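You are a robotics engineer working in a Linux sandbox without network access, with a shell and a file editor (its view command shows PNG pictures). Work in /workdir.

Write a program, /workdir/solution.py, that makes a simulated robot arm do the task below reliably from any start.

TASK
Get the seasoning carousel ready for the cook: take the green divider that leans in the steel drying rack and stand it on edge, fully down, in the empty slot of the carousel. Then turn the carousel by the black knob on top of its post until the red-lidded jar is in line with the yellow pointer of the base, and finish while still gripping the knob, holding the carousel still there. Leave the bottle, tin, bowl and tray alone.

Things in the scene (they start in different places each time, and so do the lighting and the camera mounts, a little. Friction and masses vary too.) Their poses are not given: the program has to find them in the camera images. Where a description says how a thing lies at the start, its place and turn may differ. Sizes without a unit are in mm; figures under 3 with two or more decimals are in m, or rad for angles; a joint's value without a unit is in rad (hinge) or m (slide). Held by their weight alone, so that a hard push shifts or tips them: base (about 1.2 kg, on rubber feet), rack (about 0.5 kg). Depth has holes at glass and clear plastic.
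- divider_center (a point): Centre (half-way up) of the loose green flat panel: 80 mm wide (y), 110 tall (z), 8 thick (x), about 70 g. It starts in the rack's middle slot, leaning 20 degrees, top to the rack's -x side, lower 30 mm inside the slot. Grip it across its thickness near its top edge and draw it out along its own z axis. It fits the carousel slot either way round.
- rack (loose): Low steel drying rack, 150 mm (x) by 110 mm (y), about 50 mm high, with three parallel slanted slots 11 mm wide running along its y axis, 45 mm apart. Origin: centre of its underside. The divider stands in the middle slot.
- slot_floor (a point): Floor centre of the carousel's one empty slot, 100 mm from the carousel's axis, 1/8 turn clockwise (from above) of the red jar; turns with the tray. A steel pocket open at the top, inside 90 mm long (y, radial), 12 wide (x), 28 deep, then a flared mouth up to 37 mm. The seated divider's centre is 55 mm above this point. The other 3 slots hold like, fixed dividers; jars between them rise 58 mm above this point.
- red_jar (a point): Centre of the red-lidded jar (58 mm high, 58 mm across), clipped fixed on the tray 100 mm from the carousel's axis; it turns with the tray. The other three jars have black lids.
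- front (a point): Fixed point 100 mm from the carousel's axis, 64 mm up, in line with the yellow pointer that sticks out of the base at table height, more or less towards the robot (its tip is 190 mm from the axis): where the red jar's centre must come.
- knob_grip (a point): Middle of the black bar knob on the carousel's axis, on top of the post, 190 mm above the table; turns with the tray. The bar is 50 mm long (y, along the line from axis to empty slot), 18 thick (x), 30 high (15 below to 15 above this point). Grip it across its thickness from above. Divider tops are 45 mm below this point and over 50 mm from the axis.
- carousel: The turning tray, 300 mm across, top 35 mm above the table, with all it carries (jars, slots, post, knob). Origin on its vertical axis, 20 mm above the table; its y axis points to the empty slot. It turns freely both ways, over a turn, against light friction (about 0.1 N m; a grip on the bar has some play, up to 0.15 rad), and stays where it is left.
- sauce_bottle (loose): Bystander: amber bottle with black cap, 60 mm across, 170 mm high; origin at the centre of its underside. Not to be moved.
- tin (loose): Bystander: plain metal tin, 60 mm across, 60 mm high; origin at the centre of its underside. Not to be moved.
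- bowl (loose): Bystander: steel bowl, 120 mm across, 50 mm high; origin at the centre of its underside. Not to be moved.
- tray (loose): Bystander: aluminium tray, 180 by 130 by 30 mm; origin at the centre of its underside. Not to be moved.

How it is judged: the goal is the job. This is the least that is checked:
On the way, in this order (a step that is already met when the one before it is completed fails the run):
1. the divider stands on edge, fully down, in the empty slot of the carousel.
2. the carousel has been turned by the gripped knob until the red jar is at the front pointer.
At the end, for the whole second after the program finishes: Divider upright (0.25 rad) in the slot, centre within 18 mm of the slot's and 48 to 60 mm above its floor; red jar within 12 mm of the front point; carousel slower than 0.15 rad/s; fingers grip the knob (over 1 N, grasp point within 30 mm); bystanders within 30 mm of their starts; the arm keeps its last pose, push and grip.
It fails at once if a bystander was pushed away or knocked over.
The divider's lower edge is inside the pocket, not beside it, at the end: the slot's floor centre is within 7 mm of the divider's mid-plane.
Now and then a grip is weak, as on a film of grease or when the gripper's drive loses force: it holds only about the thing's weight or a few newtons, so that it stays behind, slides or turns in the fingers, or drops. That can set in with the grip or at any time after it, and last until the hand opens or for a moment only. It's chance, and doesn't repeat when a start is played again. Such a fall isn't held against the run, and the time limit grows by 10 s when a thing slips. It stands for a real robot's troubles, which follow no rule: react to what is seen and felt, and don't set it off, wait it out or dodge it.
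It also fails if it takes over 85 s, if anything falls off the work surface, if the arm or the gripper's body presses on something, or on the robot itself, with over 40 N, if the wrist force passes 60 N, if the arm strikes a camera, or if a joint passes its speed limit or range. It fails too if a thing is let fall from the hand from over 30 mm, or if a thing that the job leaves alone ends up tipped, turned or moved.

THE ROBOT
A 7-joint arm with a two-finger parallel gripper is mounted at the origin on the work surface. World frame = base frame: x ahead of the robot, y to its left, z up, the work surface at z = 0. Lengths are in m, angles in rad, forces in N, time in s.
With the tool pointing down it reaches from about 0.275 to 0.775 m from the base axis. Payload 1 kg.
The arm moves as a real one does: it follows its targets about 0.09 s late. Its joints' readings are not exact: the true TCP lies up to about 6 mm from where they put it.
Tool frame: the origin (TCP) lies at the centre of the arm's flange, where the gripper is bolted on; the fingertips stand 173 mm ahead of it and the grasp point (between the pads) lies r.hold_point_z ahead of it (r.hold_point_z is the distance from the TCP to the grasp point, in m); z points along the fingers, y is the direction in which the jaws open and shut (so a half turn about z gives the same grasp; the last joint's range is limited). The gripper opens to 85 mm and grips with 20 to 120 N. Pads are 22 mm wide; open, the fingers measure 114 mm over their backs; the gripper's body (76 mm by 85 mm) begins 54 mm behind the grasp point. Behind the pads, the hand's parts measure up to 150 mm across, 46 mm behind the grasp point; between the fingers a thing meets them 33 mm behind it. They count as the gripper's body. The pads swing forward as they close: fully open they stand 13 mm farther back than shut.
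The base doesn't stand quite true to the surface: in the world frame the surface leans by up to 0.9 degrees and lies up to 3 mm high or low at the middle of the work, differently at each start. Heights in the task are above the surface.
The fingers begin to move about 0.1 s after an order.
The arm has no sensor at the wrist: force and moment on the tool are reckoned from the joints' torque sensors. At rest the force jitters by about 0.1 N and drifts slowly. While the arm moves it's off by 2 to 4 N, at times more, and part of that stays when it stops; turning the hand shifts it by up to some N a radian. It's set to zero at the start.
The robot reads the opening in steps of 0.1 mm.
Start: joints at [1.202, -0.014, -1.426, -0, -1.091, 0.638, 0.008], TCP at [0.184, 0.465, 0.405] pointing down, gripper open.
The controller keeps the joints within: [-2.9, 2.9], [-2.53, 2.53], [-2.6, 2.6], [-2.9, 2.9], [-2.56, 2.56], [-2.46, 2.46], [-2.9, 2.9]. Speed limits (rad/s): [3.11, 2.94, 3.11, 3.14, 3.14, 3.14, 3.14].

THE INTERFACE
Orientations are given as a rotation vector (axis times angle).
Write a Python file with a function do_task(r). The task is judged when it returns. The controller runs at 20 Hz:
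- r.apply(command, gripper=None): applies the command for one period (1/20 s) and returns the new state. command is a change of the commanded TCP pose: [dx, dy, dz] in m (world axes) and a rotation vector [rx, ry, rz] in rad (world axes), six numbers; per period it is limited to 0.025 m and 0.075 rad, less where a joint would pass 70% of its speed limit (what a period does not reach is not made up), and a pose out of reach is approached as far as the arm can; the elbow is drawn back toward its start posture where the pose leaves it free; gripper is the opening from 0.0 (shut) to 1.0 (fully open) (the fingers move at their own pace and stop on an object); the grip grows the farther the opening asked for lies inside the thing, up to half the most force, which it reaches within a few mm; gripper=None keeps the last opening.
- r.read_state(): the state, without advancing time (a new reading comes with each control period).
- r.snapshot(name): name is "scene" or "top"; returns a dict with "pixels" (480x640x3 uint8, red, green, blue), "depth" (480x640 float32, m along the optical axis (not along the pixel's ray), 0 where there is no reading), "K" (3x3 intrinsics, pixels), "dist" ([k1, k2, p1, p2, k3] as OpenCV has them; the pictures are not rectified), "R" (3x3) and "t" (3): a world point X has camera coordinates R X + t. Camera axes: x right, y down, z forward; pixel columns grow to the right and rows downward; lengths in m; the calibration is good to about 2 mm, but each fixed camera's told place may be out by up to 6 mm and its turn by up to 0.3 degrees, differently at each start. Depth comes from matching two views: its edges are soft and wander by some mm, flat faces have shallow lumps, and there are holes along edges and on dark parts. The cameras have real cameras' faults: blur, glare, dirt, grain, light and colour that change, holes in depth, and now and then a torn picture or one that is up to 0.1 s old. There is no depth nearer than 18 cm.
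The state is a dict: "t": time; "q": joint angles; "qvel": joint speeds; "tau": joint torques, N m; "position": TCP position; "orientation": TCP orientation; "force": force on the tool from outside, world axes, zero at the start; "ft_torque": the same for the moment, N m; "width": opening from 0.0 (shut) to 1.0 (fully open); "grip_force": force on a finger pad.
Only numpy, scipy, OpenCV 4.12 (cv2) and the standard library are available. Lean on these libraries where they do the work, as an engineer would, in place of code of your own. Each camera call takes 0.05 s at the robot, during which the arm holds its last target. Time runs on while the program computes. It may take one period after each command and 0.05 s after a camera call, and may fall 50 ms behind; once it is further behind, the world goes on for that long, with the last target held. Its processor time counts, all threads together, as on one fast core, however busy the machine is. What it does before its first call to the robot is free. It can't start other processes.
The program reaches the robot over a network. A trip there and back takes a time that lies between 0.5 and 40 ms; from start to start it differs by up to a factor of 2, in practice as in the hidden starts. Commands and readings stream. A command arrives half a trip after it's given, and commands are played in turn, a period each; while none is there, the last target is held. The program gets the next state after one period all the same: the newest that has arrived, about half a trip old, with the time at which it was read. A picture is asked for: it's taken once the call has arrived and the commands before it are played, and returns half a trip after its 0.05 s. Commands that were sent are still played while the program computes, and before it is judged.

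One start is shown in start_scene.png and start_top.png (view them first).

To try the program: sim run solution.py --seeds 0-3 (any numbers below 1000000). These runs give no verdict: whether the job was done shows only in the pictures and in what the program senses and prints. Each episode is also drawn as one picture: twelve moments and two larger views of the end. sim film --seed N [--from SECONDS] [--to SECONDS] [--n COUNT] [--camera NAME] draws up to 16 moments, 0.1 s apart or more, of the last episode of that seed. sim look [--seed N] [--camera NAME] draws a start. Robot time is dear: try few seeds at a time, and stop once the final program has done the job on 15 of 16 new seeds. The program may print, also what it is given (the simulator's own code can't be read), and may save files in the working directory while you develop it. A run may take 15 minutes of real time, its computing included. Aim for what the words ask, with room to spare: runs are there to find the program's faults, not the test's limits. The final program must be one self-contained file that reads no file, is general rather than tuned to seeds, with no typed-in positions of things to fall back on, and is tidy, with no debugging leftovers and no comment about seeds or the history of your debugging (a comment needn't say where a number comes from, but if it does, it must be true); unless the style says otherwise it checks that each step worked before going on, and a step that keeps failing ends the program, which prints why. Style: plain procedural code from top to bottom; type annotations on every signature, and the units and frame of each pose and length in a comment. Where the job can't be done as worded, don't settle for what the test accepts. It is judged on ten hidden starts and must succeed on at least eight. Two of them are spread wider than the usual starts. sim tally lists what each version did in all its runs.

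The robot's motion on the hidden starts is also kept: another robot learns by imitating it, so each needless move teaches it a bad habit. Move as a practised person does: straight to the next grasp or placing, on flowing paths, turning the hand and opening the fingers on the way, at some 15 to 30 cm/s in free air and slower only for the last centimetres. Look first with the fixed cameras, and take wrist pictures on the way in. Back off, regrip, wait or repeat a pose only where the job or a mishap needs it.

View /workdir/start_scene.png

View /workdir/start_top.png

```bash
cd /workdir; ls -la; sim --help; sim run --help; sim look --help; sim film --help; nproc; python3 -V; python3 -c "import matplotlib; print(matplotlib.__version__)"
```

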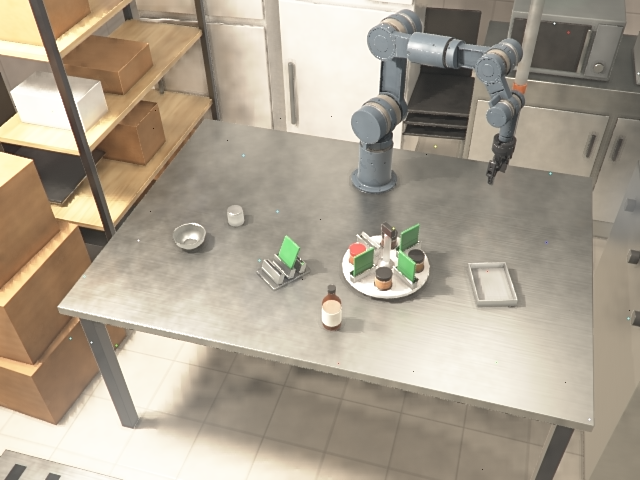

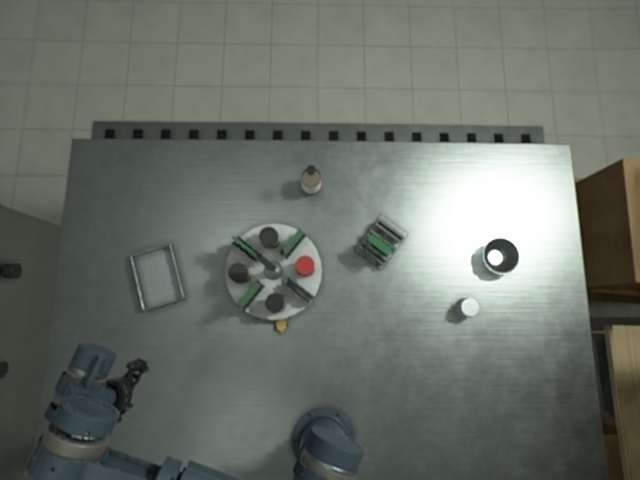

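```text
total 660
drwxr-xr-x  3 agent agent   4096 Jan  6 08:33 .
drwxr-xr-x 23 root  root    4096 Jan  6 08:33 ..
drwxr-xr-x  2 agent agent   4096 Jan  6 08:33 pics
-rw-r--r--  1 agent agent 359912 Jan  1  1970 start_scene.png
-rw-r--r--  1 agent agent 302080 Jan  1  1970 start_top.png
usage: sim [-h] {run,look,film,tally} ...

positional arguments:
  {run,look,film,tally}

options:
  -h, --help            show this help message and exit
usage: sim run [-h] [--seeds SEEDS] [--film] program

positional arguments:
  program

options:
  -h, --help     show this help message and exit
  --seeds SEEDS
  --film
usage: sim look [-h] [--seed SEED] [--camera CAMERA]

options:
  -h, --help       show this help message and exit
  --seed SEED
  --camera CAMERA
usage: sim film [-h] [--seed SEED] [--from START] [--to STOP] [--n N]
                [--camera CAMERA]

options:
  -h, --help       show this help message and exit
  --seed SEED
  --from START
  --to STOP
  --n N
  --camera CAMERA
4
Python 3.13.15
Traceback (most recent call last):
  File "<string>", line 1, in <module>
    import matplotlib; print(matplotlib.__version__)
    ^^^^^^^^^^^^^^^^^
ModuleNotFoundError: No module named 'matplotlib'
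```

```bash
cd /workdir; mkdir -p data; cat > grab.py <<'E'
import numpy as np, pickle, time, os
def do_task(r):
    s=r.read_state(); print(s, r.hold_point_z, [a for a in dir(r) if not a.startswith('_')])
    d={'state':s,'top':[],'scene':[]}
    for i in range(4):
        for c in('top','scene'):
            d[c].append(r.snapshot(c))
    print(r.read_state()['t'])
    n=len(os.listdir('data'))
    pickle.dump(d,open(f'data/g{n}.pkl','wb'))
    for c in('top','scene'):
        x=d[c][0]; print(c,x['K'],x['dist'],x['R'],-x['R'].T@x['t'])
E
sim run grab.py --seeds 0; ls data pics; python3 -c "import cv2,scipy;print(cv2.__version__,scipy.__version__)"
```

```text
seed 0: ran (1.79 s)
  peaks (forces smoothed over 0.04 s; joint_speed as a share of its limit): {'wrist_N': 0.04, 'joint_speed': 0.0}
  printed:
    {'t': 0.0, 'q': array([ 1.20159005e+00, -1.37475307e-02, -1.42675534e+00,  6.22464534e-05,
           -1.09149091e+00,  6.38370237e-01,  7.62093262e-03]), 'qvel': array([-0.00148571, -0.00067787, -0.00102633,  0.00029911,  0.00095981,
            0.0023623 ,  0.00036936]), 'tau': array([-1.36898321e-01, -3.59860280e+01,  2.90049005e+01, -1.33362250e+00,
            1.89913754e+00,  1.31961237e-02,  6.68870234e-02]), 'position': array([0.18392348, 0.46482934, 0.40408939]), 'orientation': array([ 2.59763829e+00,  1.76568304e+00, -1.70392488e-03]), 'force': array([0., 0., 0.]), 'ft_torque': array([-0.00322195, -0.00208407, -0.00484632]), 'grip_force': 0.0, 'width': 1.0} 0.1547 ['IKError', 'apply', 'hold_point_z', 'read_state', 'snapshot']
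    0.4917
    top [[423.28   0.   319.5 ]
     [  0.   423.28 239.5 ]
     [  0.     0.     1.  ]] [-0.05  0.06  0.    0.    0.  ] [[ 0.01086321 -0.99991452 -0.00727566]
     [-0.98126833 -0.00926051 -0.19242324]
     [ 0.19233941  0.00922971 -0.98128506]] [0.3487937  0.00827413 1.34377287]
    scene [[662.2   0.  337.2]
     [  0.  662.2 257.1]
     [  0.    0.    1. ]] [0.0486 0.     0.     0.     0.    ] [[-0.25618962  0.96650111  0.01557211]
     [ 0.65259445  0.18482196 -0.73482061]
     [-0.713083   -0.17809114 -0.67808272]] [2.15171491 0.4133001  1.62472912]
1 run
data:
g0.pkl

pics:
4.12.0 1.16.1
```

```bash
cd /workdir; sed -i '/print(/d' grab.py; sed -i "s/    d={'state':s/    s=r.read_state()\n    d={'state':s/; /for c in('top','scene'):$/{n;/x=d/d}" grab.py; cat > grab.py <<'E'
import numpy as np, pickle, time, os
def do_task(r):
    s=r.read_state()
    d={'state':s,'top':[],'scene':[]}
    for i in range(4):
        for c in('top','scene'):
            d[c].append(r.snapshot(c))
    n=len(os.listdir('data'))
    pickle.dump(d,open(f'data/g{n}.pkl','wb'));print(n)
E
for s in 1 2 3 4 5 6 7 8 9 10 11; do sim run grab.py --seeds $s | tail -2|head -1; done; ls data pics
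cat > v.py <<'E'
import pickle,cv2,numpy as np
for c in('top','scene'):
    ims=[pickle.load(open(f'data/g{n}.pkl','rb'))[c][0]['pixels'][...,::-1] for n in range(12)]
    cv2.imwrite(f'm_{c}.png',np.vstack([np.hstack(ims[i*3:i*3+3]) for i in range(4)]))
E
python3 v.py
```

View /workdir/m_top.png

View /workdir/m_scene.png

```text
    1
    2
    3
    4
    5
    6
    7
    8
    9
    10
    11
data:
g0.pkl
g1.pkl
g10.pkl
g11.pkl
g2.pkl
g3.pkl
g4.pkl
g5.pkl
g6.pkl
g7.pkl
g8.pkl
g9.pkl

pics:
```

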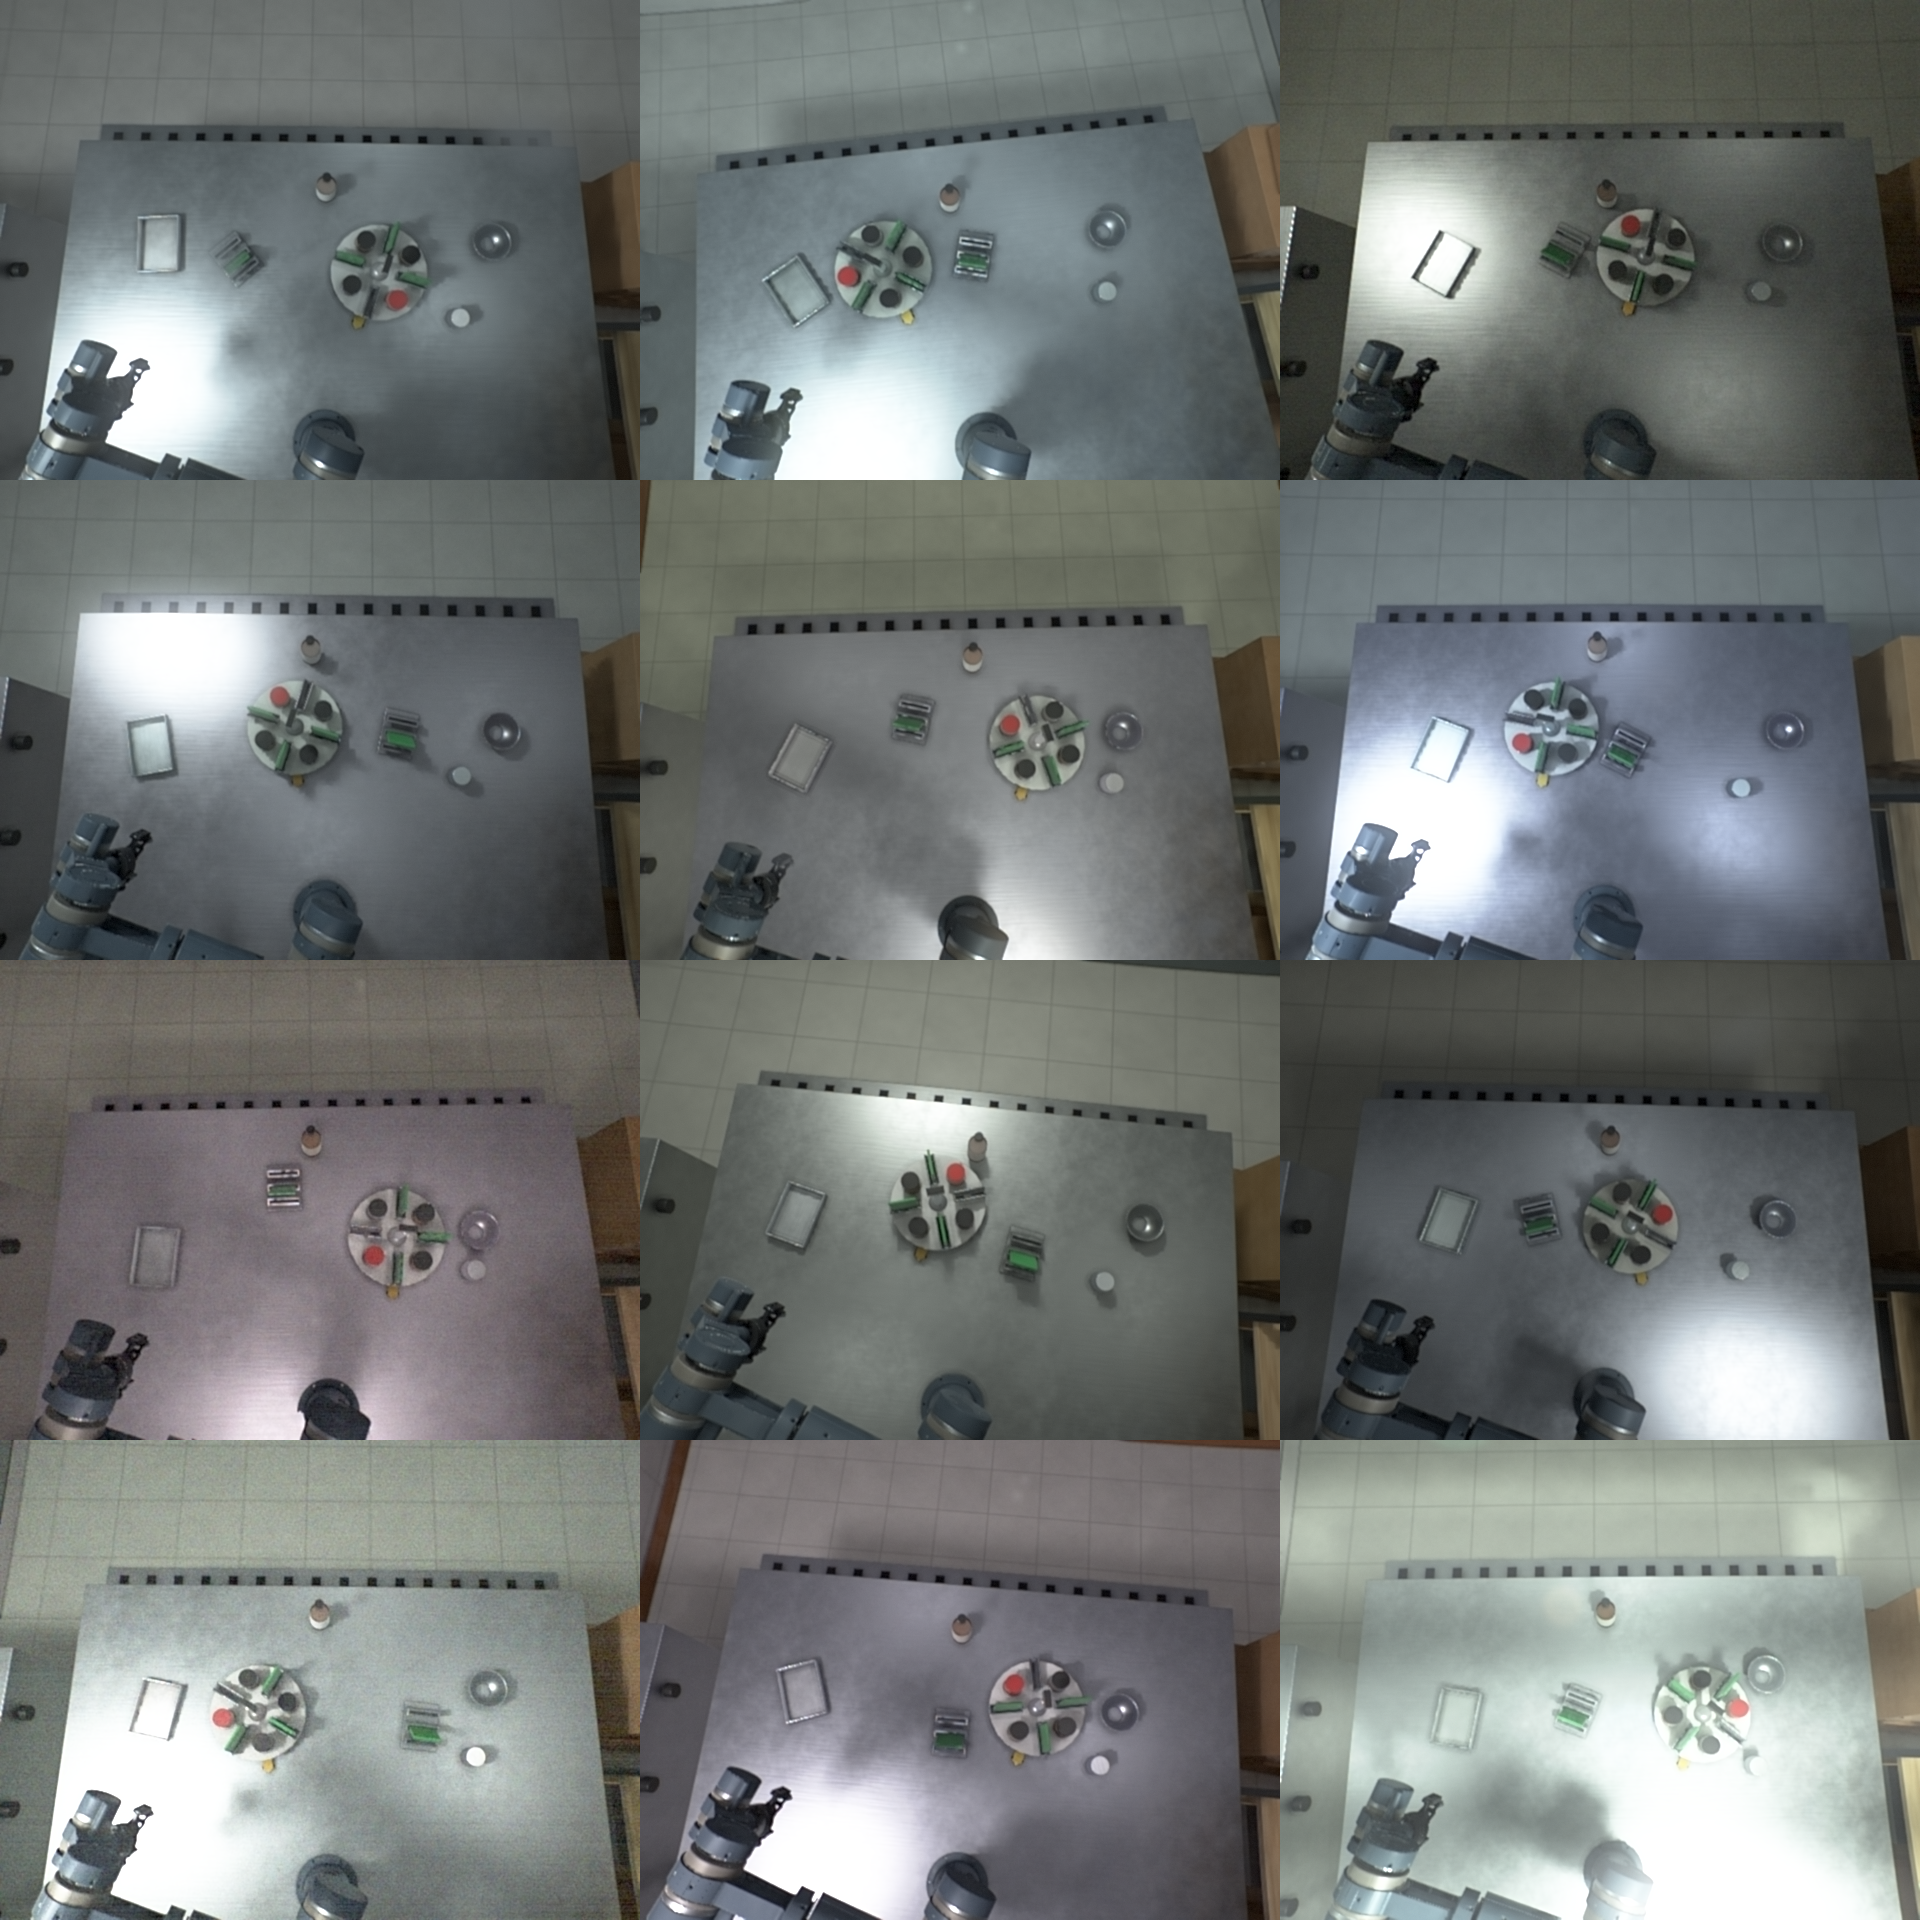

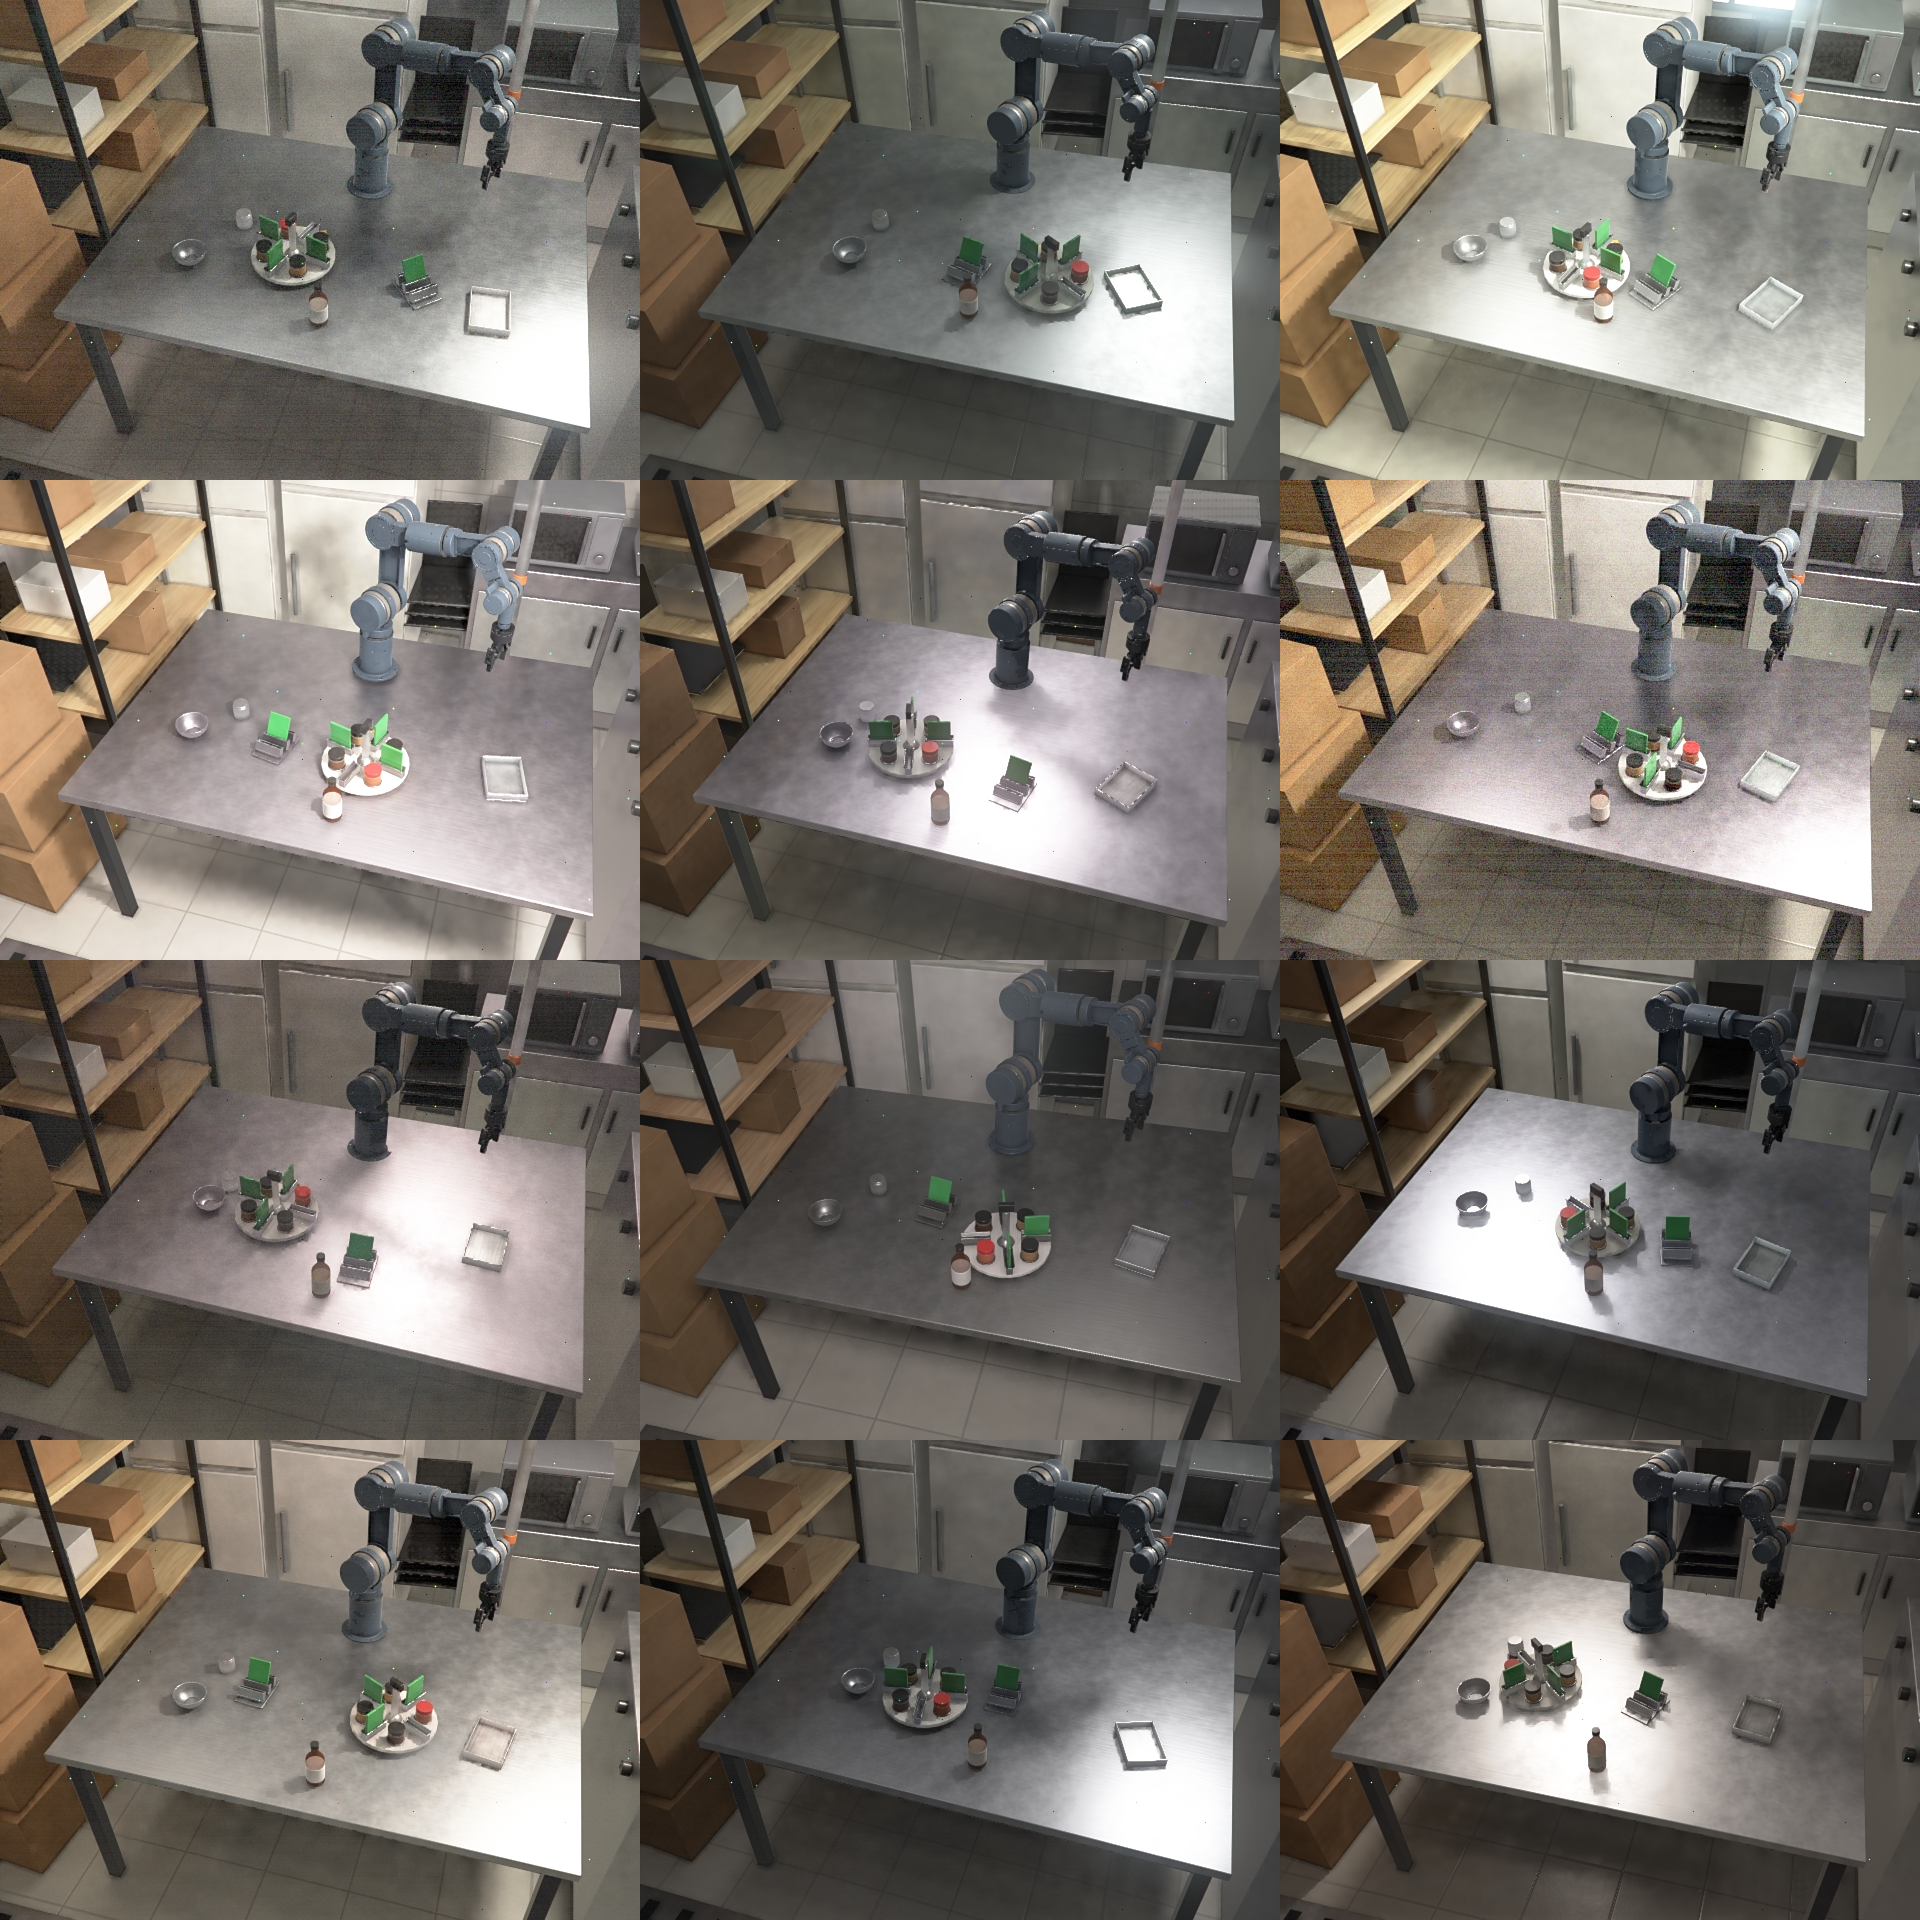

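```bash
cd /workdir; cat > lib.py <<'E'
import pickle,cv2,numpy as np
def load(n): return pickle.load(open(f'data/g{n}.pkl','rb'))
def cloud(s,depth=None):
    d=s['depth'] if depth is None else depth
    v,u=np.mgrid[:480,:640]
    n=cv2.undistortPoints(np.stack([u,v],-1).reshape(-1,1,2).astype(np.float32),s['K'],np.array(s['dist'])).reshape(480,640,2)
    P=np.dstack([n,np.ones((480,640))])*d[...,None]
    return (P-s['t'])@s['R']
E
cat > v.py <<'E'
from lib import *
rows=[]
for n,c,(u,v) in[(0,'top',(200,170)),(0,'scene',(230,180)),(3,'top',(220,160)),(3,'scene',(220,180))]:
    d=load(n)[c]; 
    im=np.mean([x['pixels'] for x in d],0).astype(np.uint8)[...,::-1]
    P=cloud(d[0]); z=cv2.applyColorMap(np.clip((P[...,2]+.02)/.24*255,0,255).astype(np.uint8),cv2.COLORMAP_TURBO); z[d[0]['depth']==0]=0
    rows.append(np.hstack([cv2.resize(a[v:v+(170 if c=='top' else 140),u:u+240],None,fx=4,fy=4,interpolation=cv2.INTER_CUBIC if i==0 else 0) for i,a in enumerate((im,z))]))
cv2.imwrite('a.png',np.vstack(rows[:2]));cv2.imwrite('b.png',np.vstack(rows[2:]))
E
python3 v.py
```

View /workdir/a.png

View /workdir/b.png

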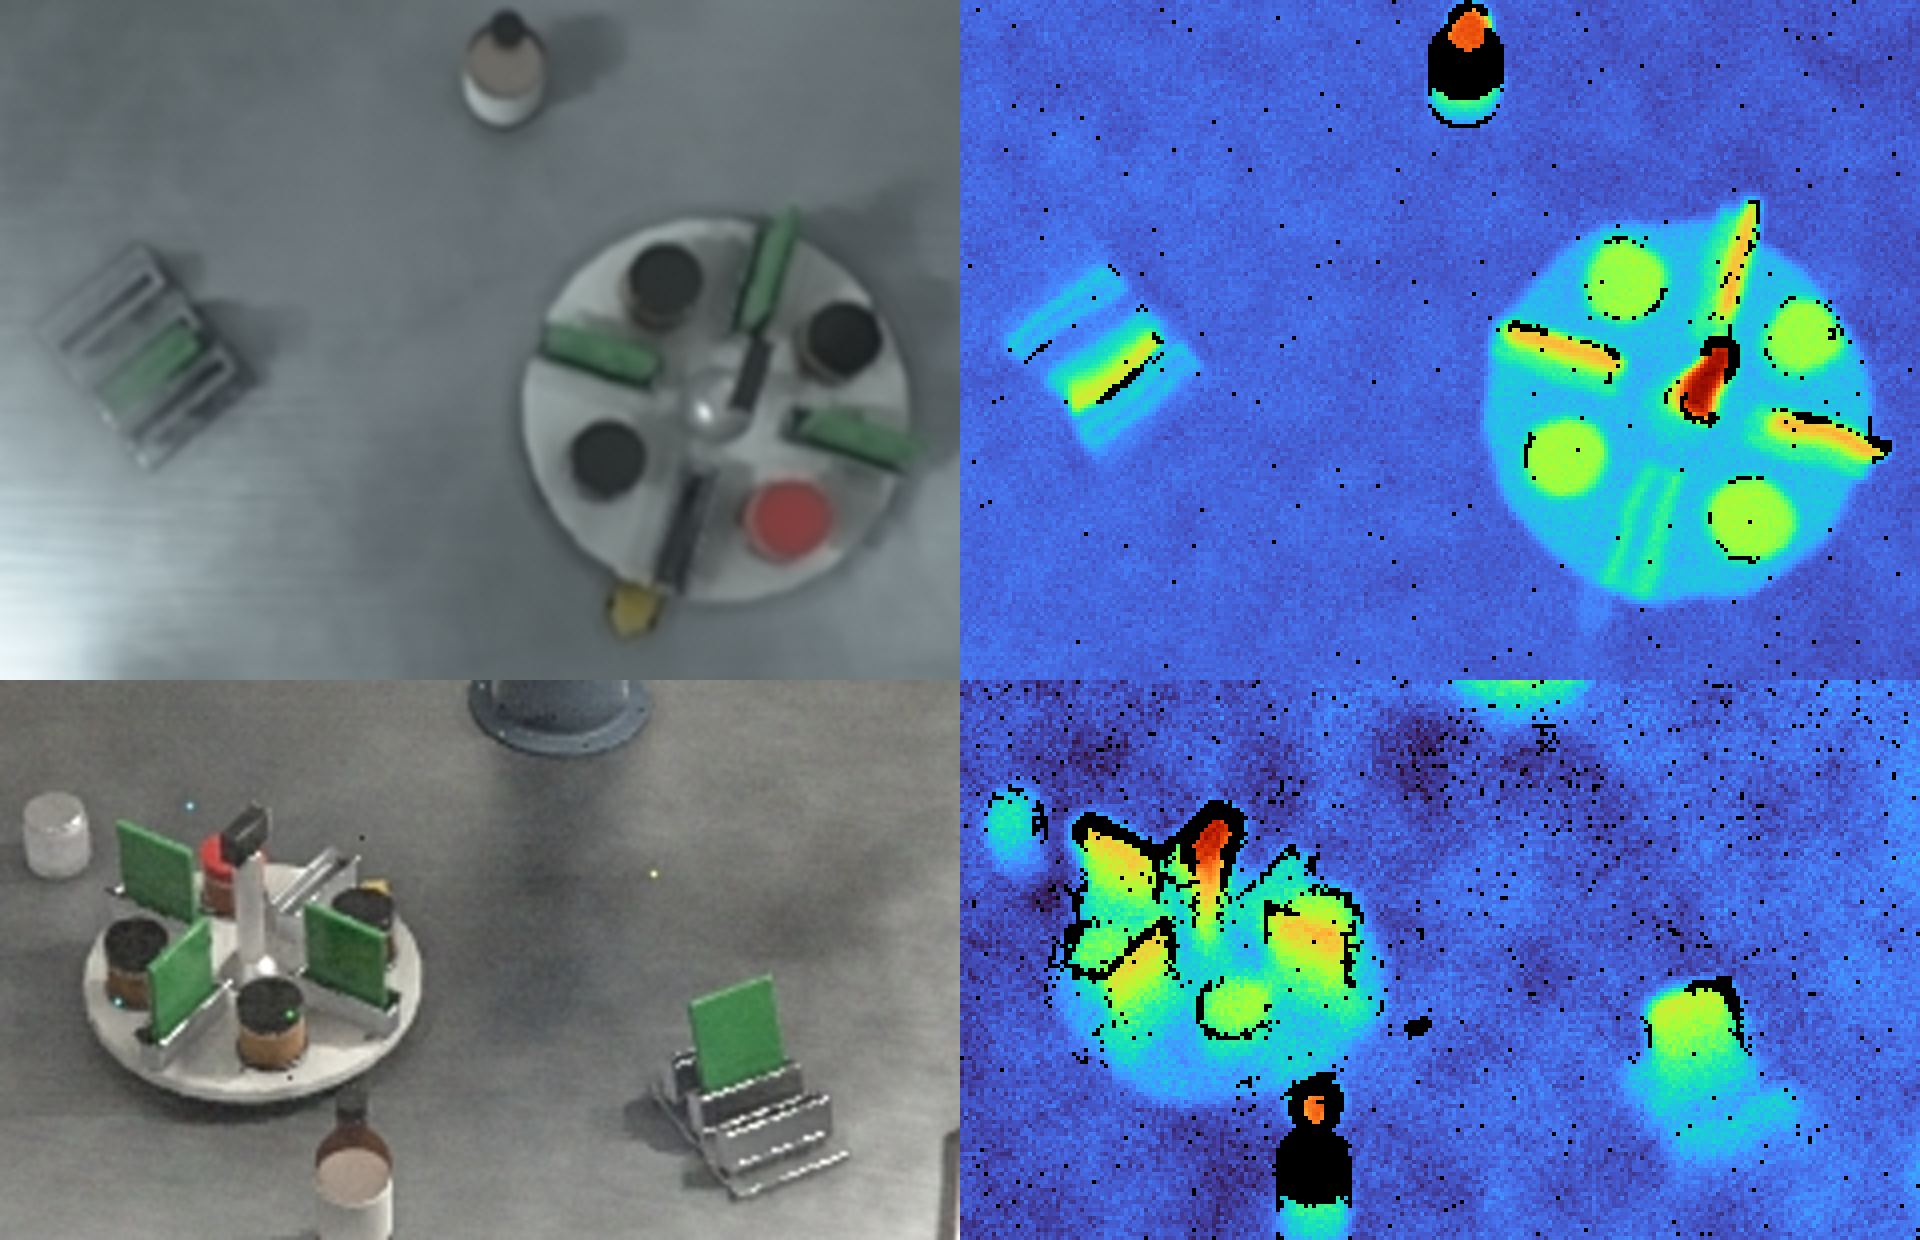

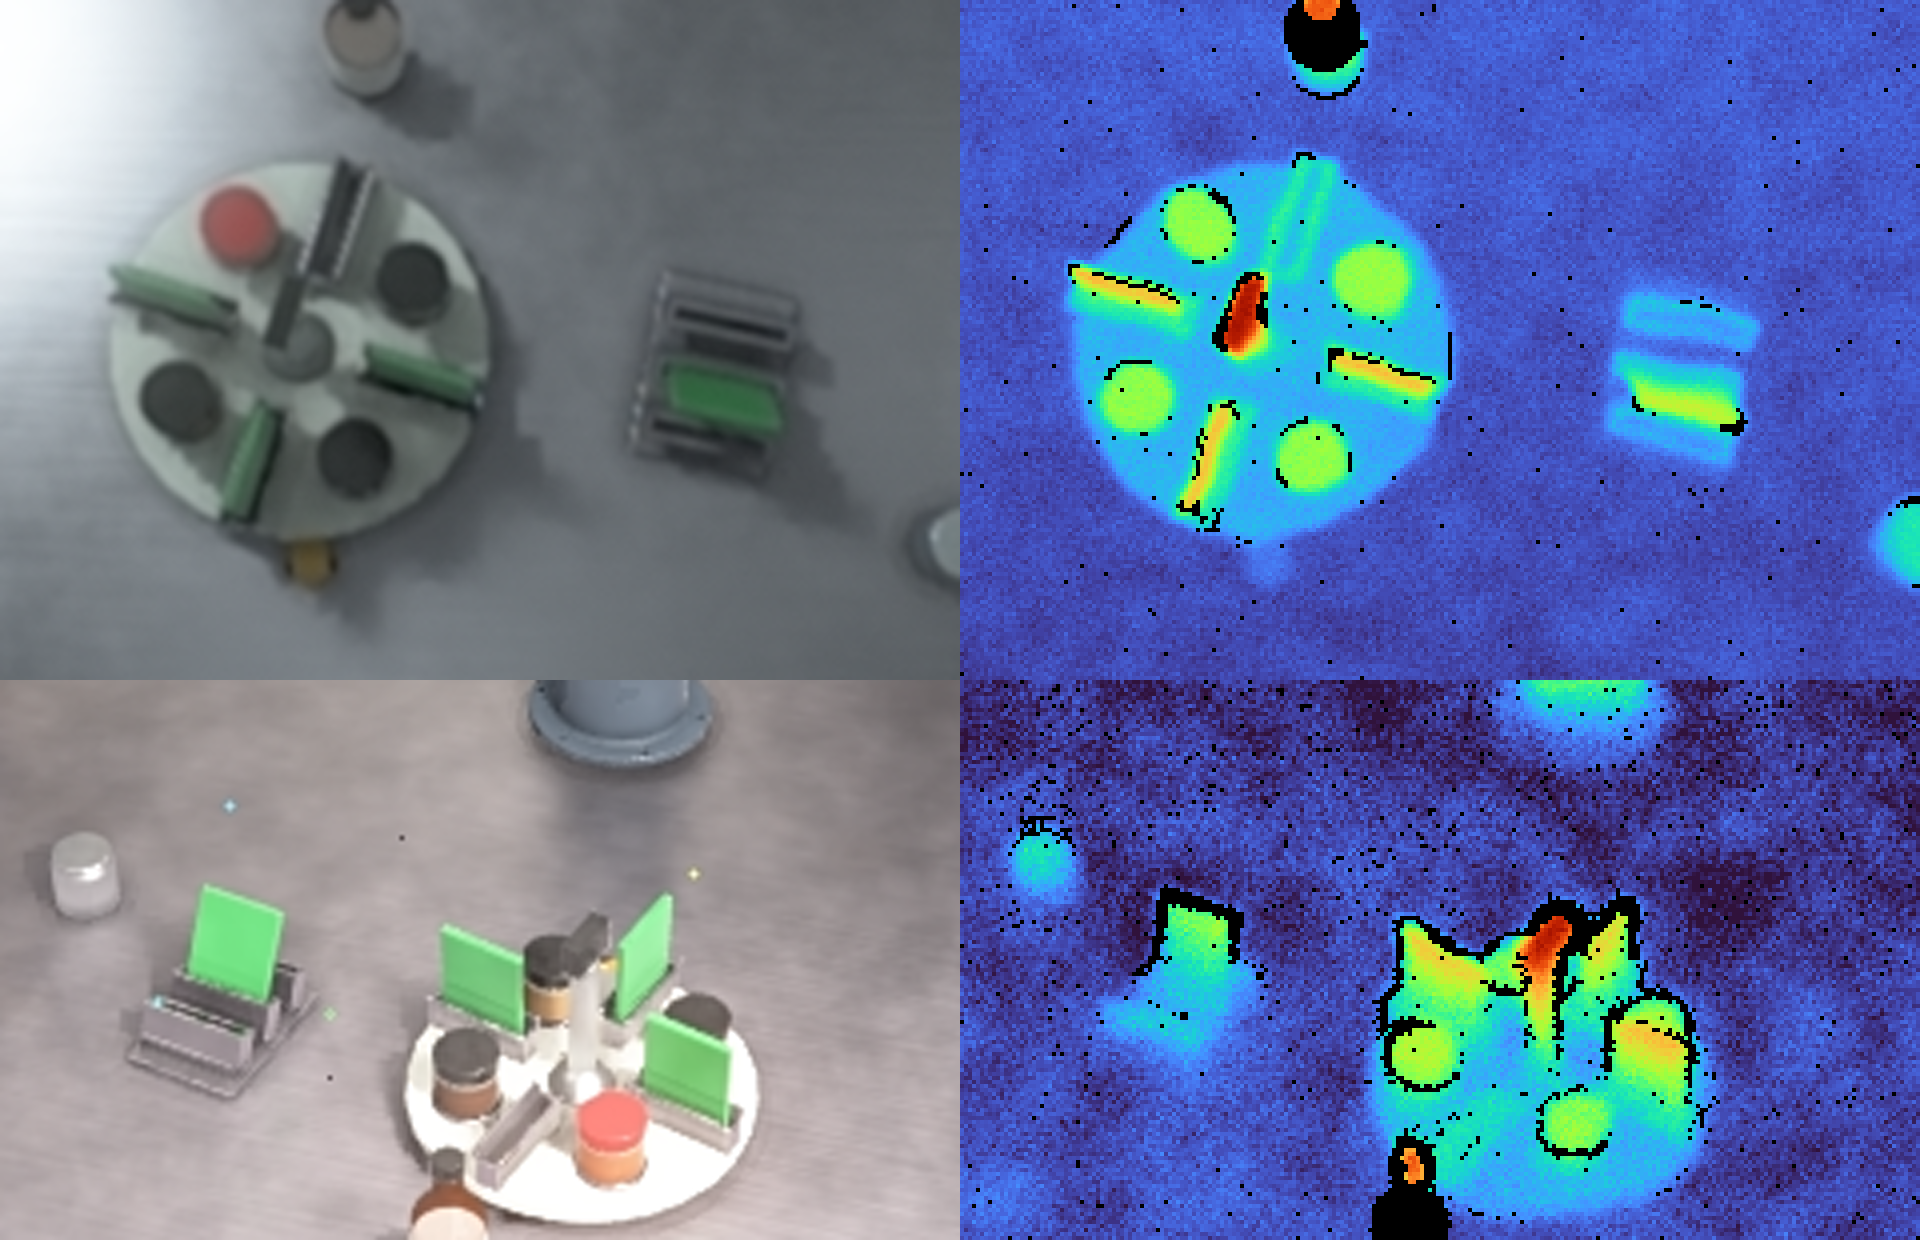

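```bash
cd /workdir; cat > v.py <<'E'
from lib import *
rows=[]
for n in range(12):
    D=load(n); row=[]
    for c in('top','scene'):
        d=D[c]; im=np.median([x['pixels'] for x in d],0).astype(np.float32)
        P=cloud(d[0]); ok=(abs(P[...,2])<.02)&(abs(P[...,0]-.55)<.25)&(abs(P[...,1])<.45)&(im.max(2)<240)
        w=np.median(im[ok]/im[ok].mean(1,keepdims=True),0); b=im/w
        g=b[...,1]-(b[...,0]+b[...,2])/2
        m=(g>20)&(abs(P[...,0]-.55)<.25)&(abs(P[...,1])<.45)&(P[...,2]>.05)
        v,u=np.nonzero(m); u0=int((u.min()+u.max())/2)-110; v0=int((v.min()+v.max())/2)-60
        row+= [cv2.resize(a[v0:v0+120,u0:u0+220],None,fx=2.2,fy=2.2,interpolation=0) for a in(im[...,::-1].astype(np.uint8),cv2.applyColorMap(np.clip(g*2+80,0,255).astype(np.uint8),cv2.COLORMAP_TURBO))]
        if c=='top':
            A=np.c_[P[ok][:,:2],np.ones(ok.sum())];print(n,np.linalg.lstsq(A,P[ok][:,2])[0].round(4),w.round(2))
    rows.append(np.hstack(row))
cv2.imwrite('a.png',np.vstack(rows[:6]));cv2.imwrite('b.png',np.vstack(rows[6:]))
E
python3 v.py
```

View /workdir/b.png

```text
0 [-0.0025  0.0072  0.0085] [0.93 1.02 1.05]
1 [-0.0111  0.0045  0.0001] [0.91 1.02 1.06]
2 [0.0026 0.0105 0.0023] [0.99 1.03 0.98]
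3 [ 0.013  -0.0012 -0.0049] [0.95 1.   1.05]
4 [-0.0087 -0.0008 -0.0001] [0.98 1.01 1.01]
5 [-0.0025  0.0139 -0.0047] [0.9  0.98 1.12]
6 [-0.0079 -0.0011  0.008 ] [1.03 0.96 1.01]
7 [ 0.0108  0.0114 -0.0061] [0.98 1.03 0.99]
8 [-0.005  -0.0013  0.0024] [0.95 1.01 1.04]
9 [-0.0109 -0.0072  0.0054] [0.97 1.02 1.01]
10 [-0.0136  0.0086  0.015 ] [0.98 0.97 1.05]
11 [-0.0023 -0.0075 -0.0066] [0.96 1.04 1.  ]
```

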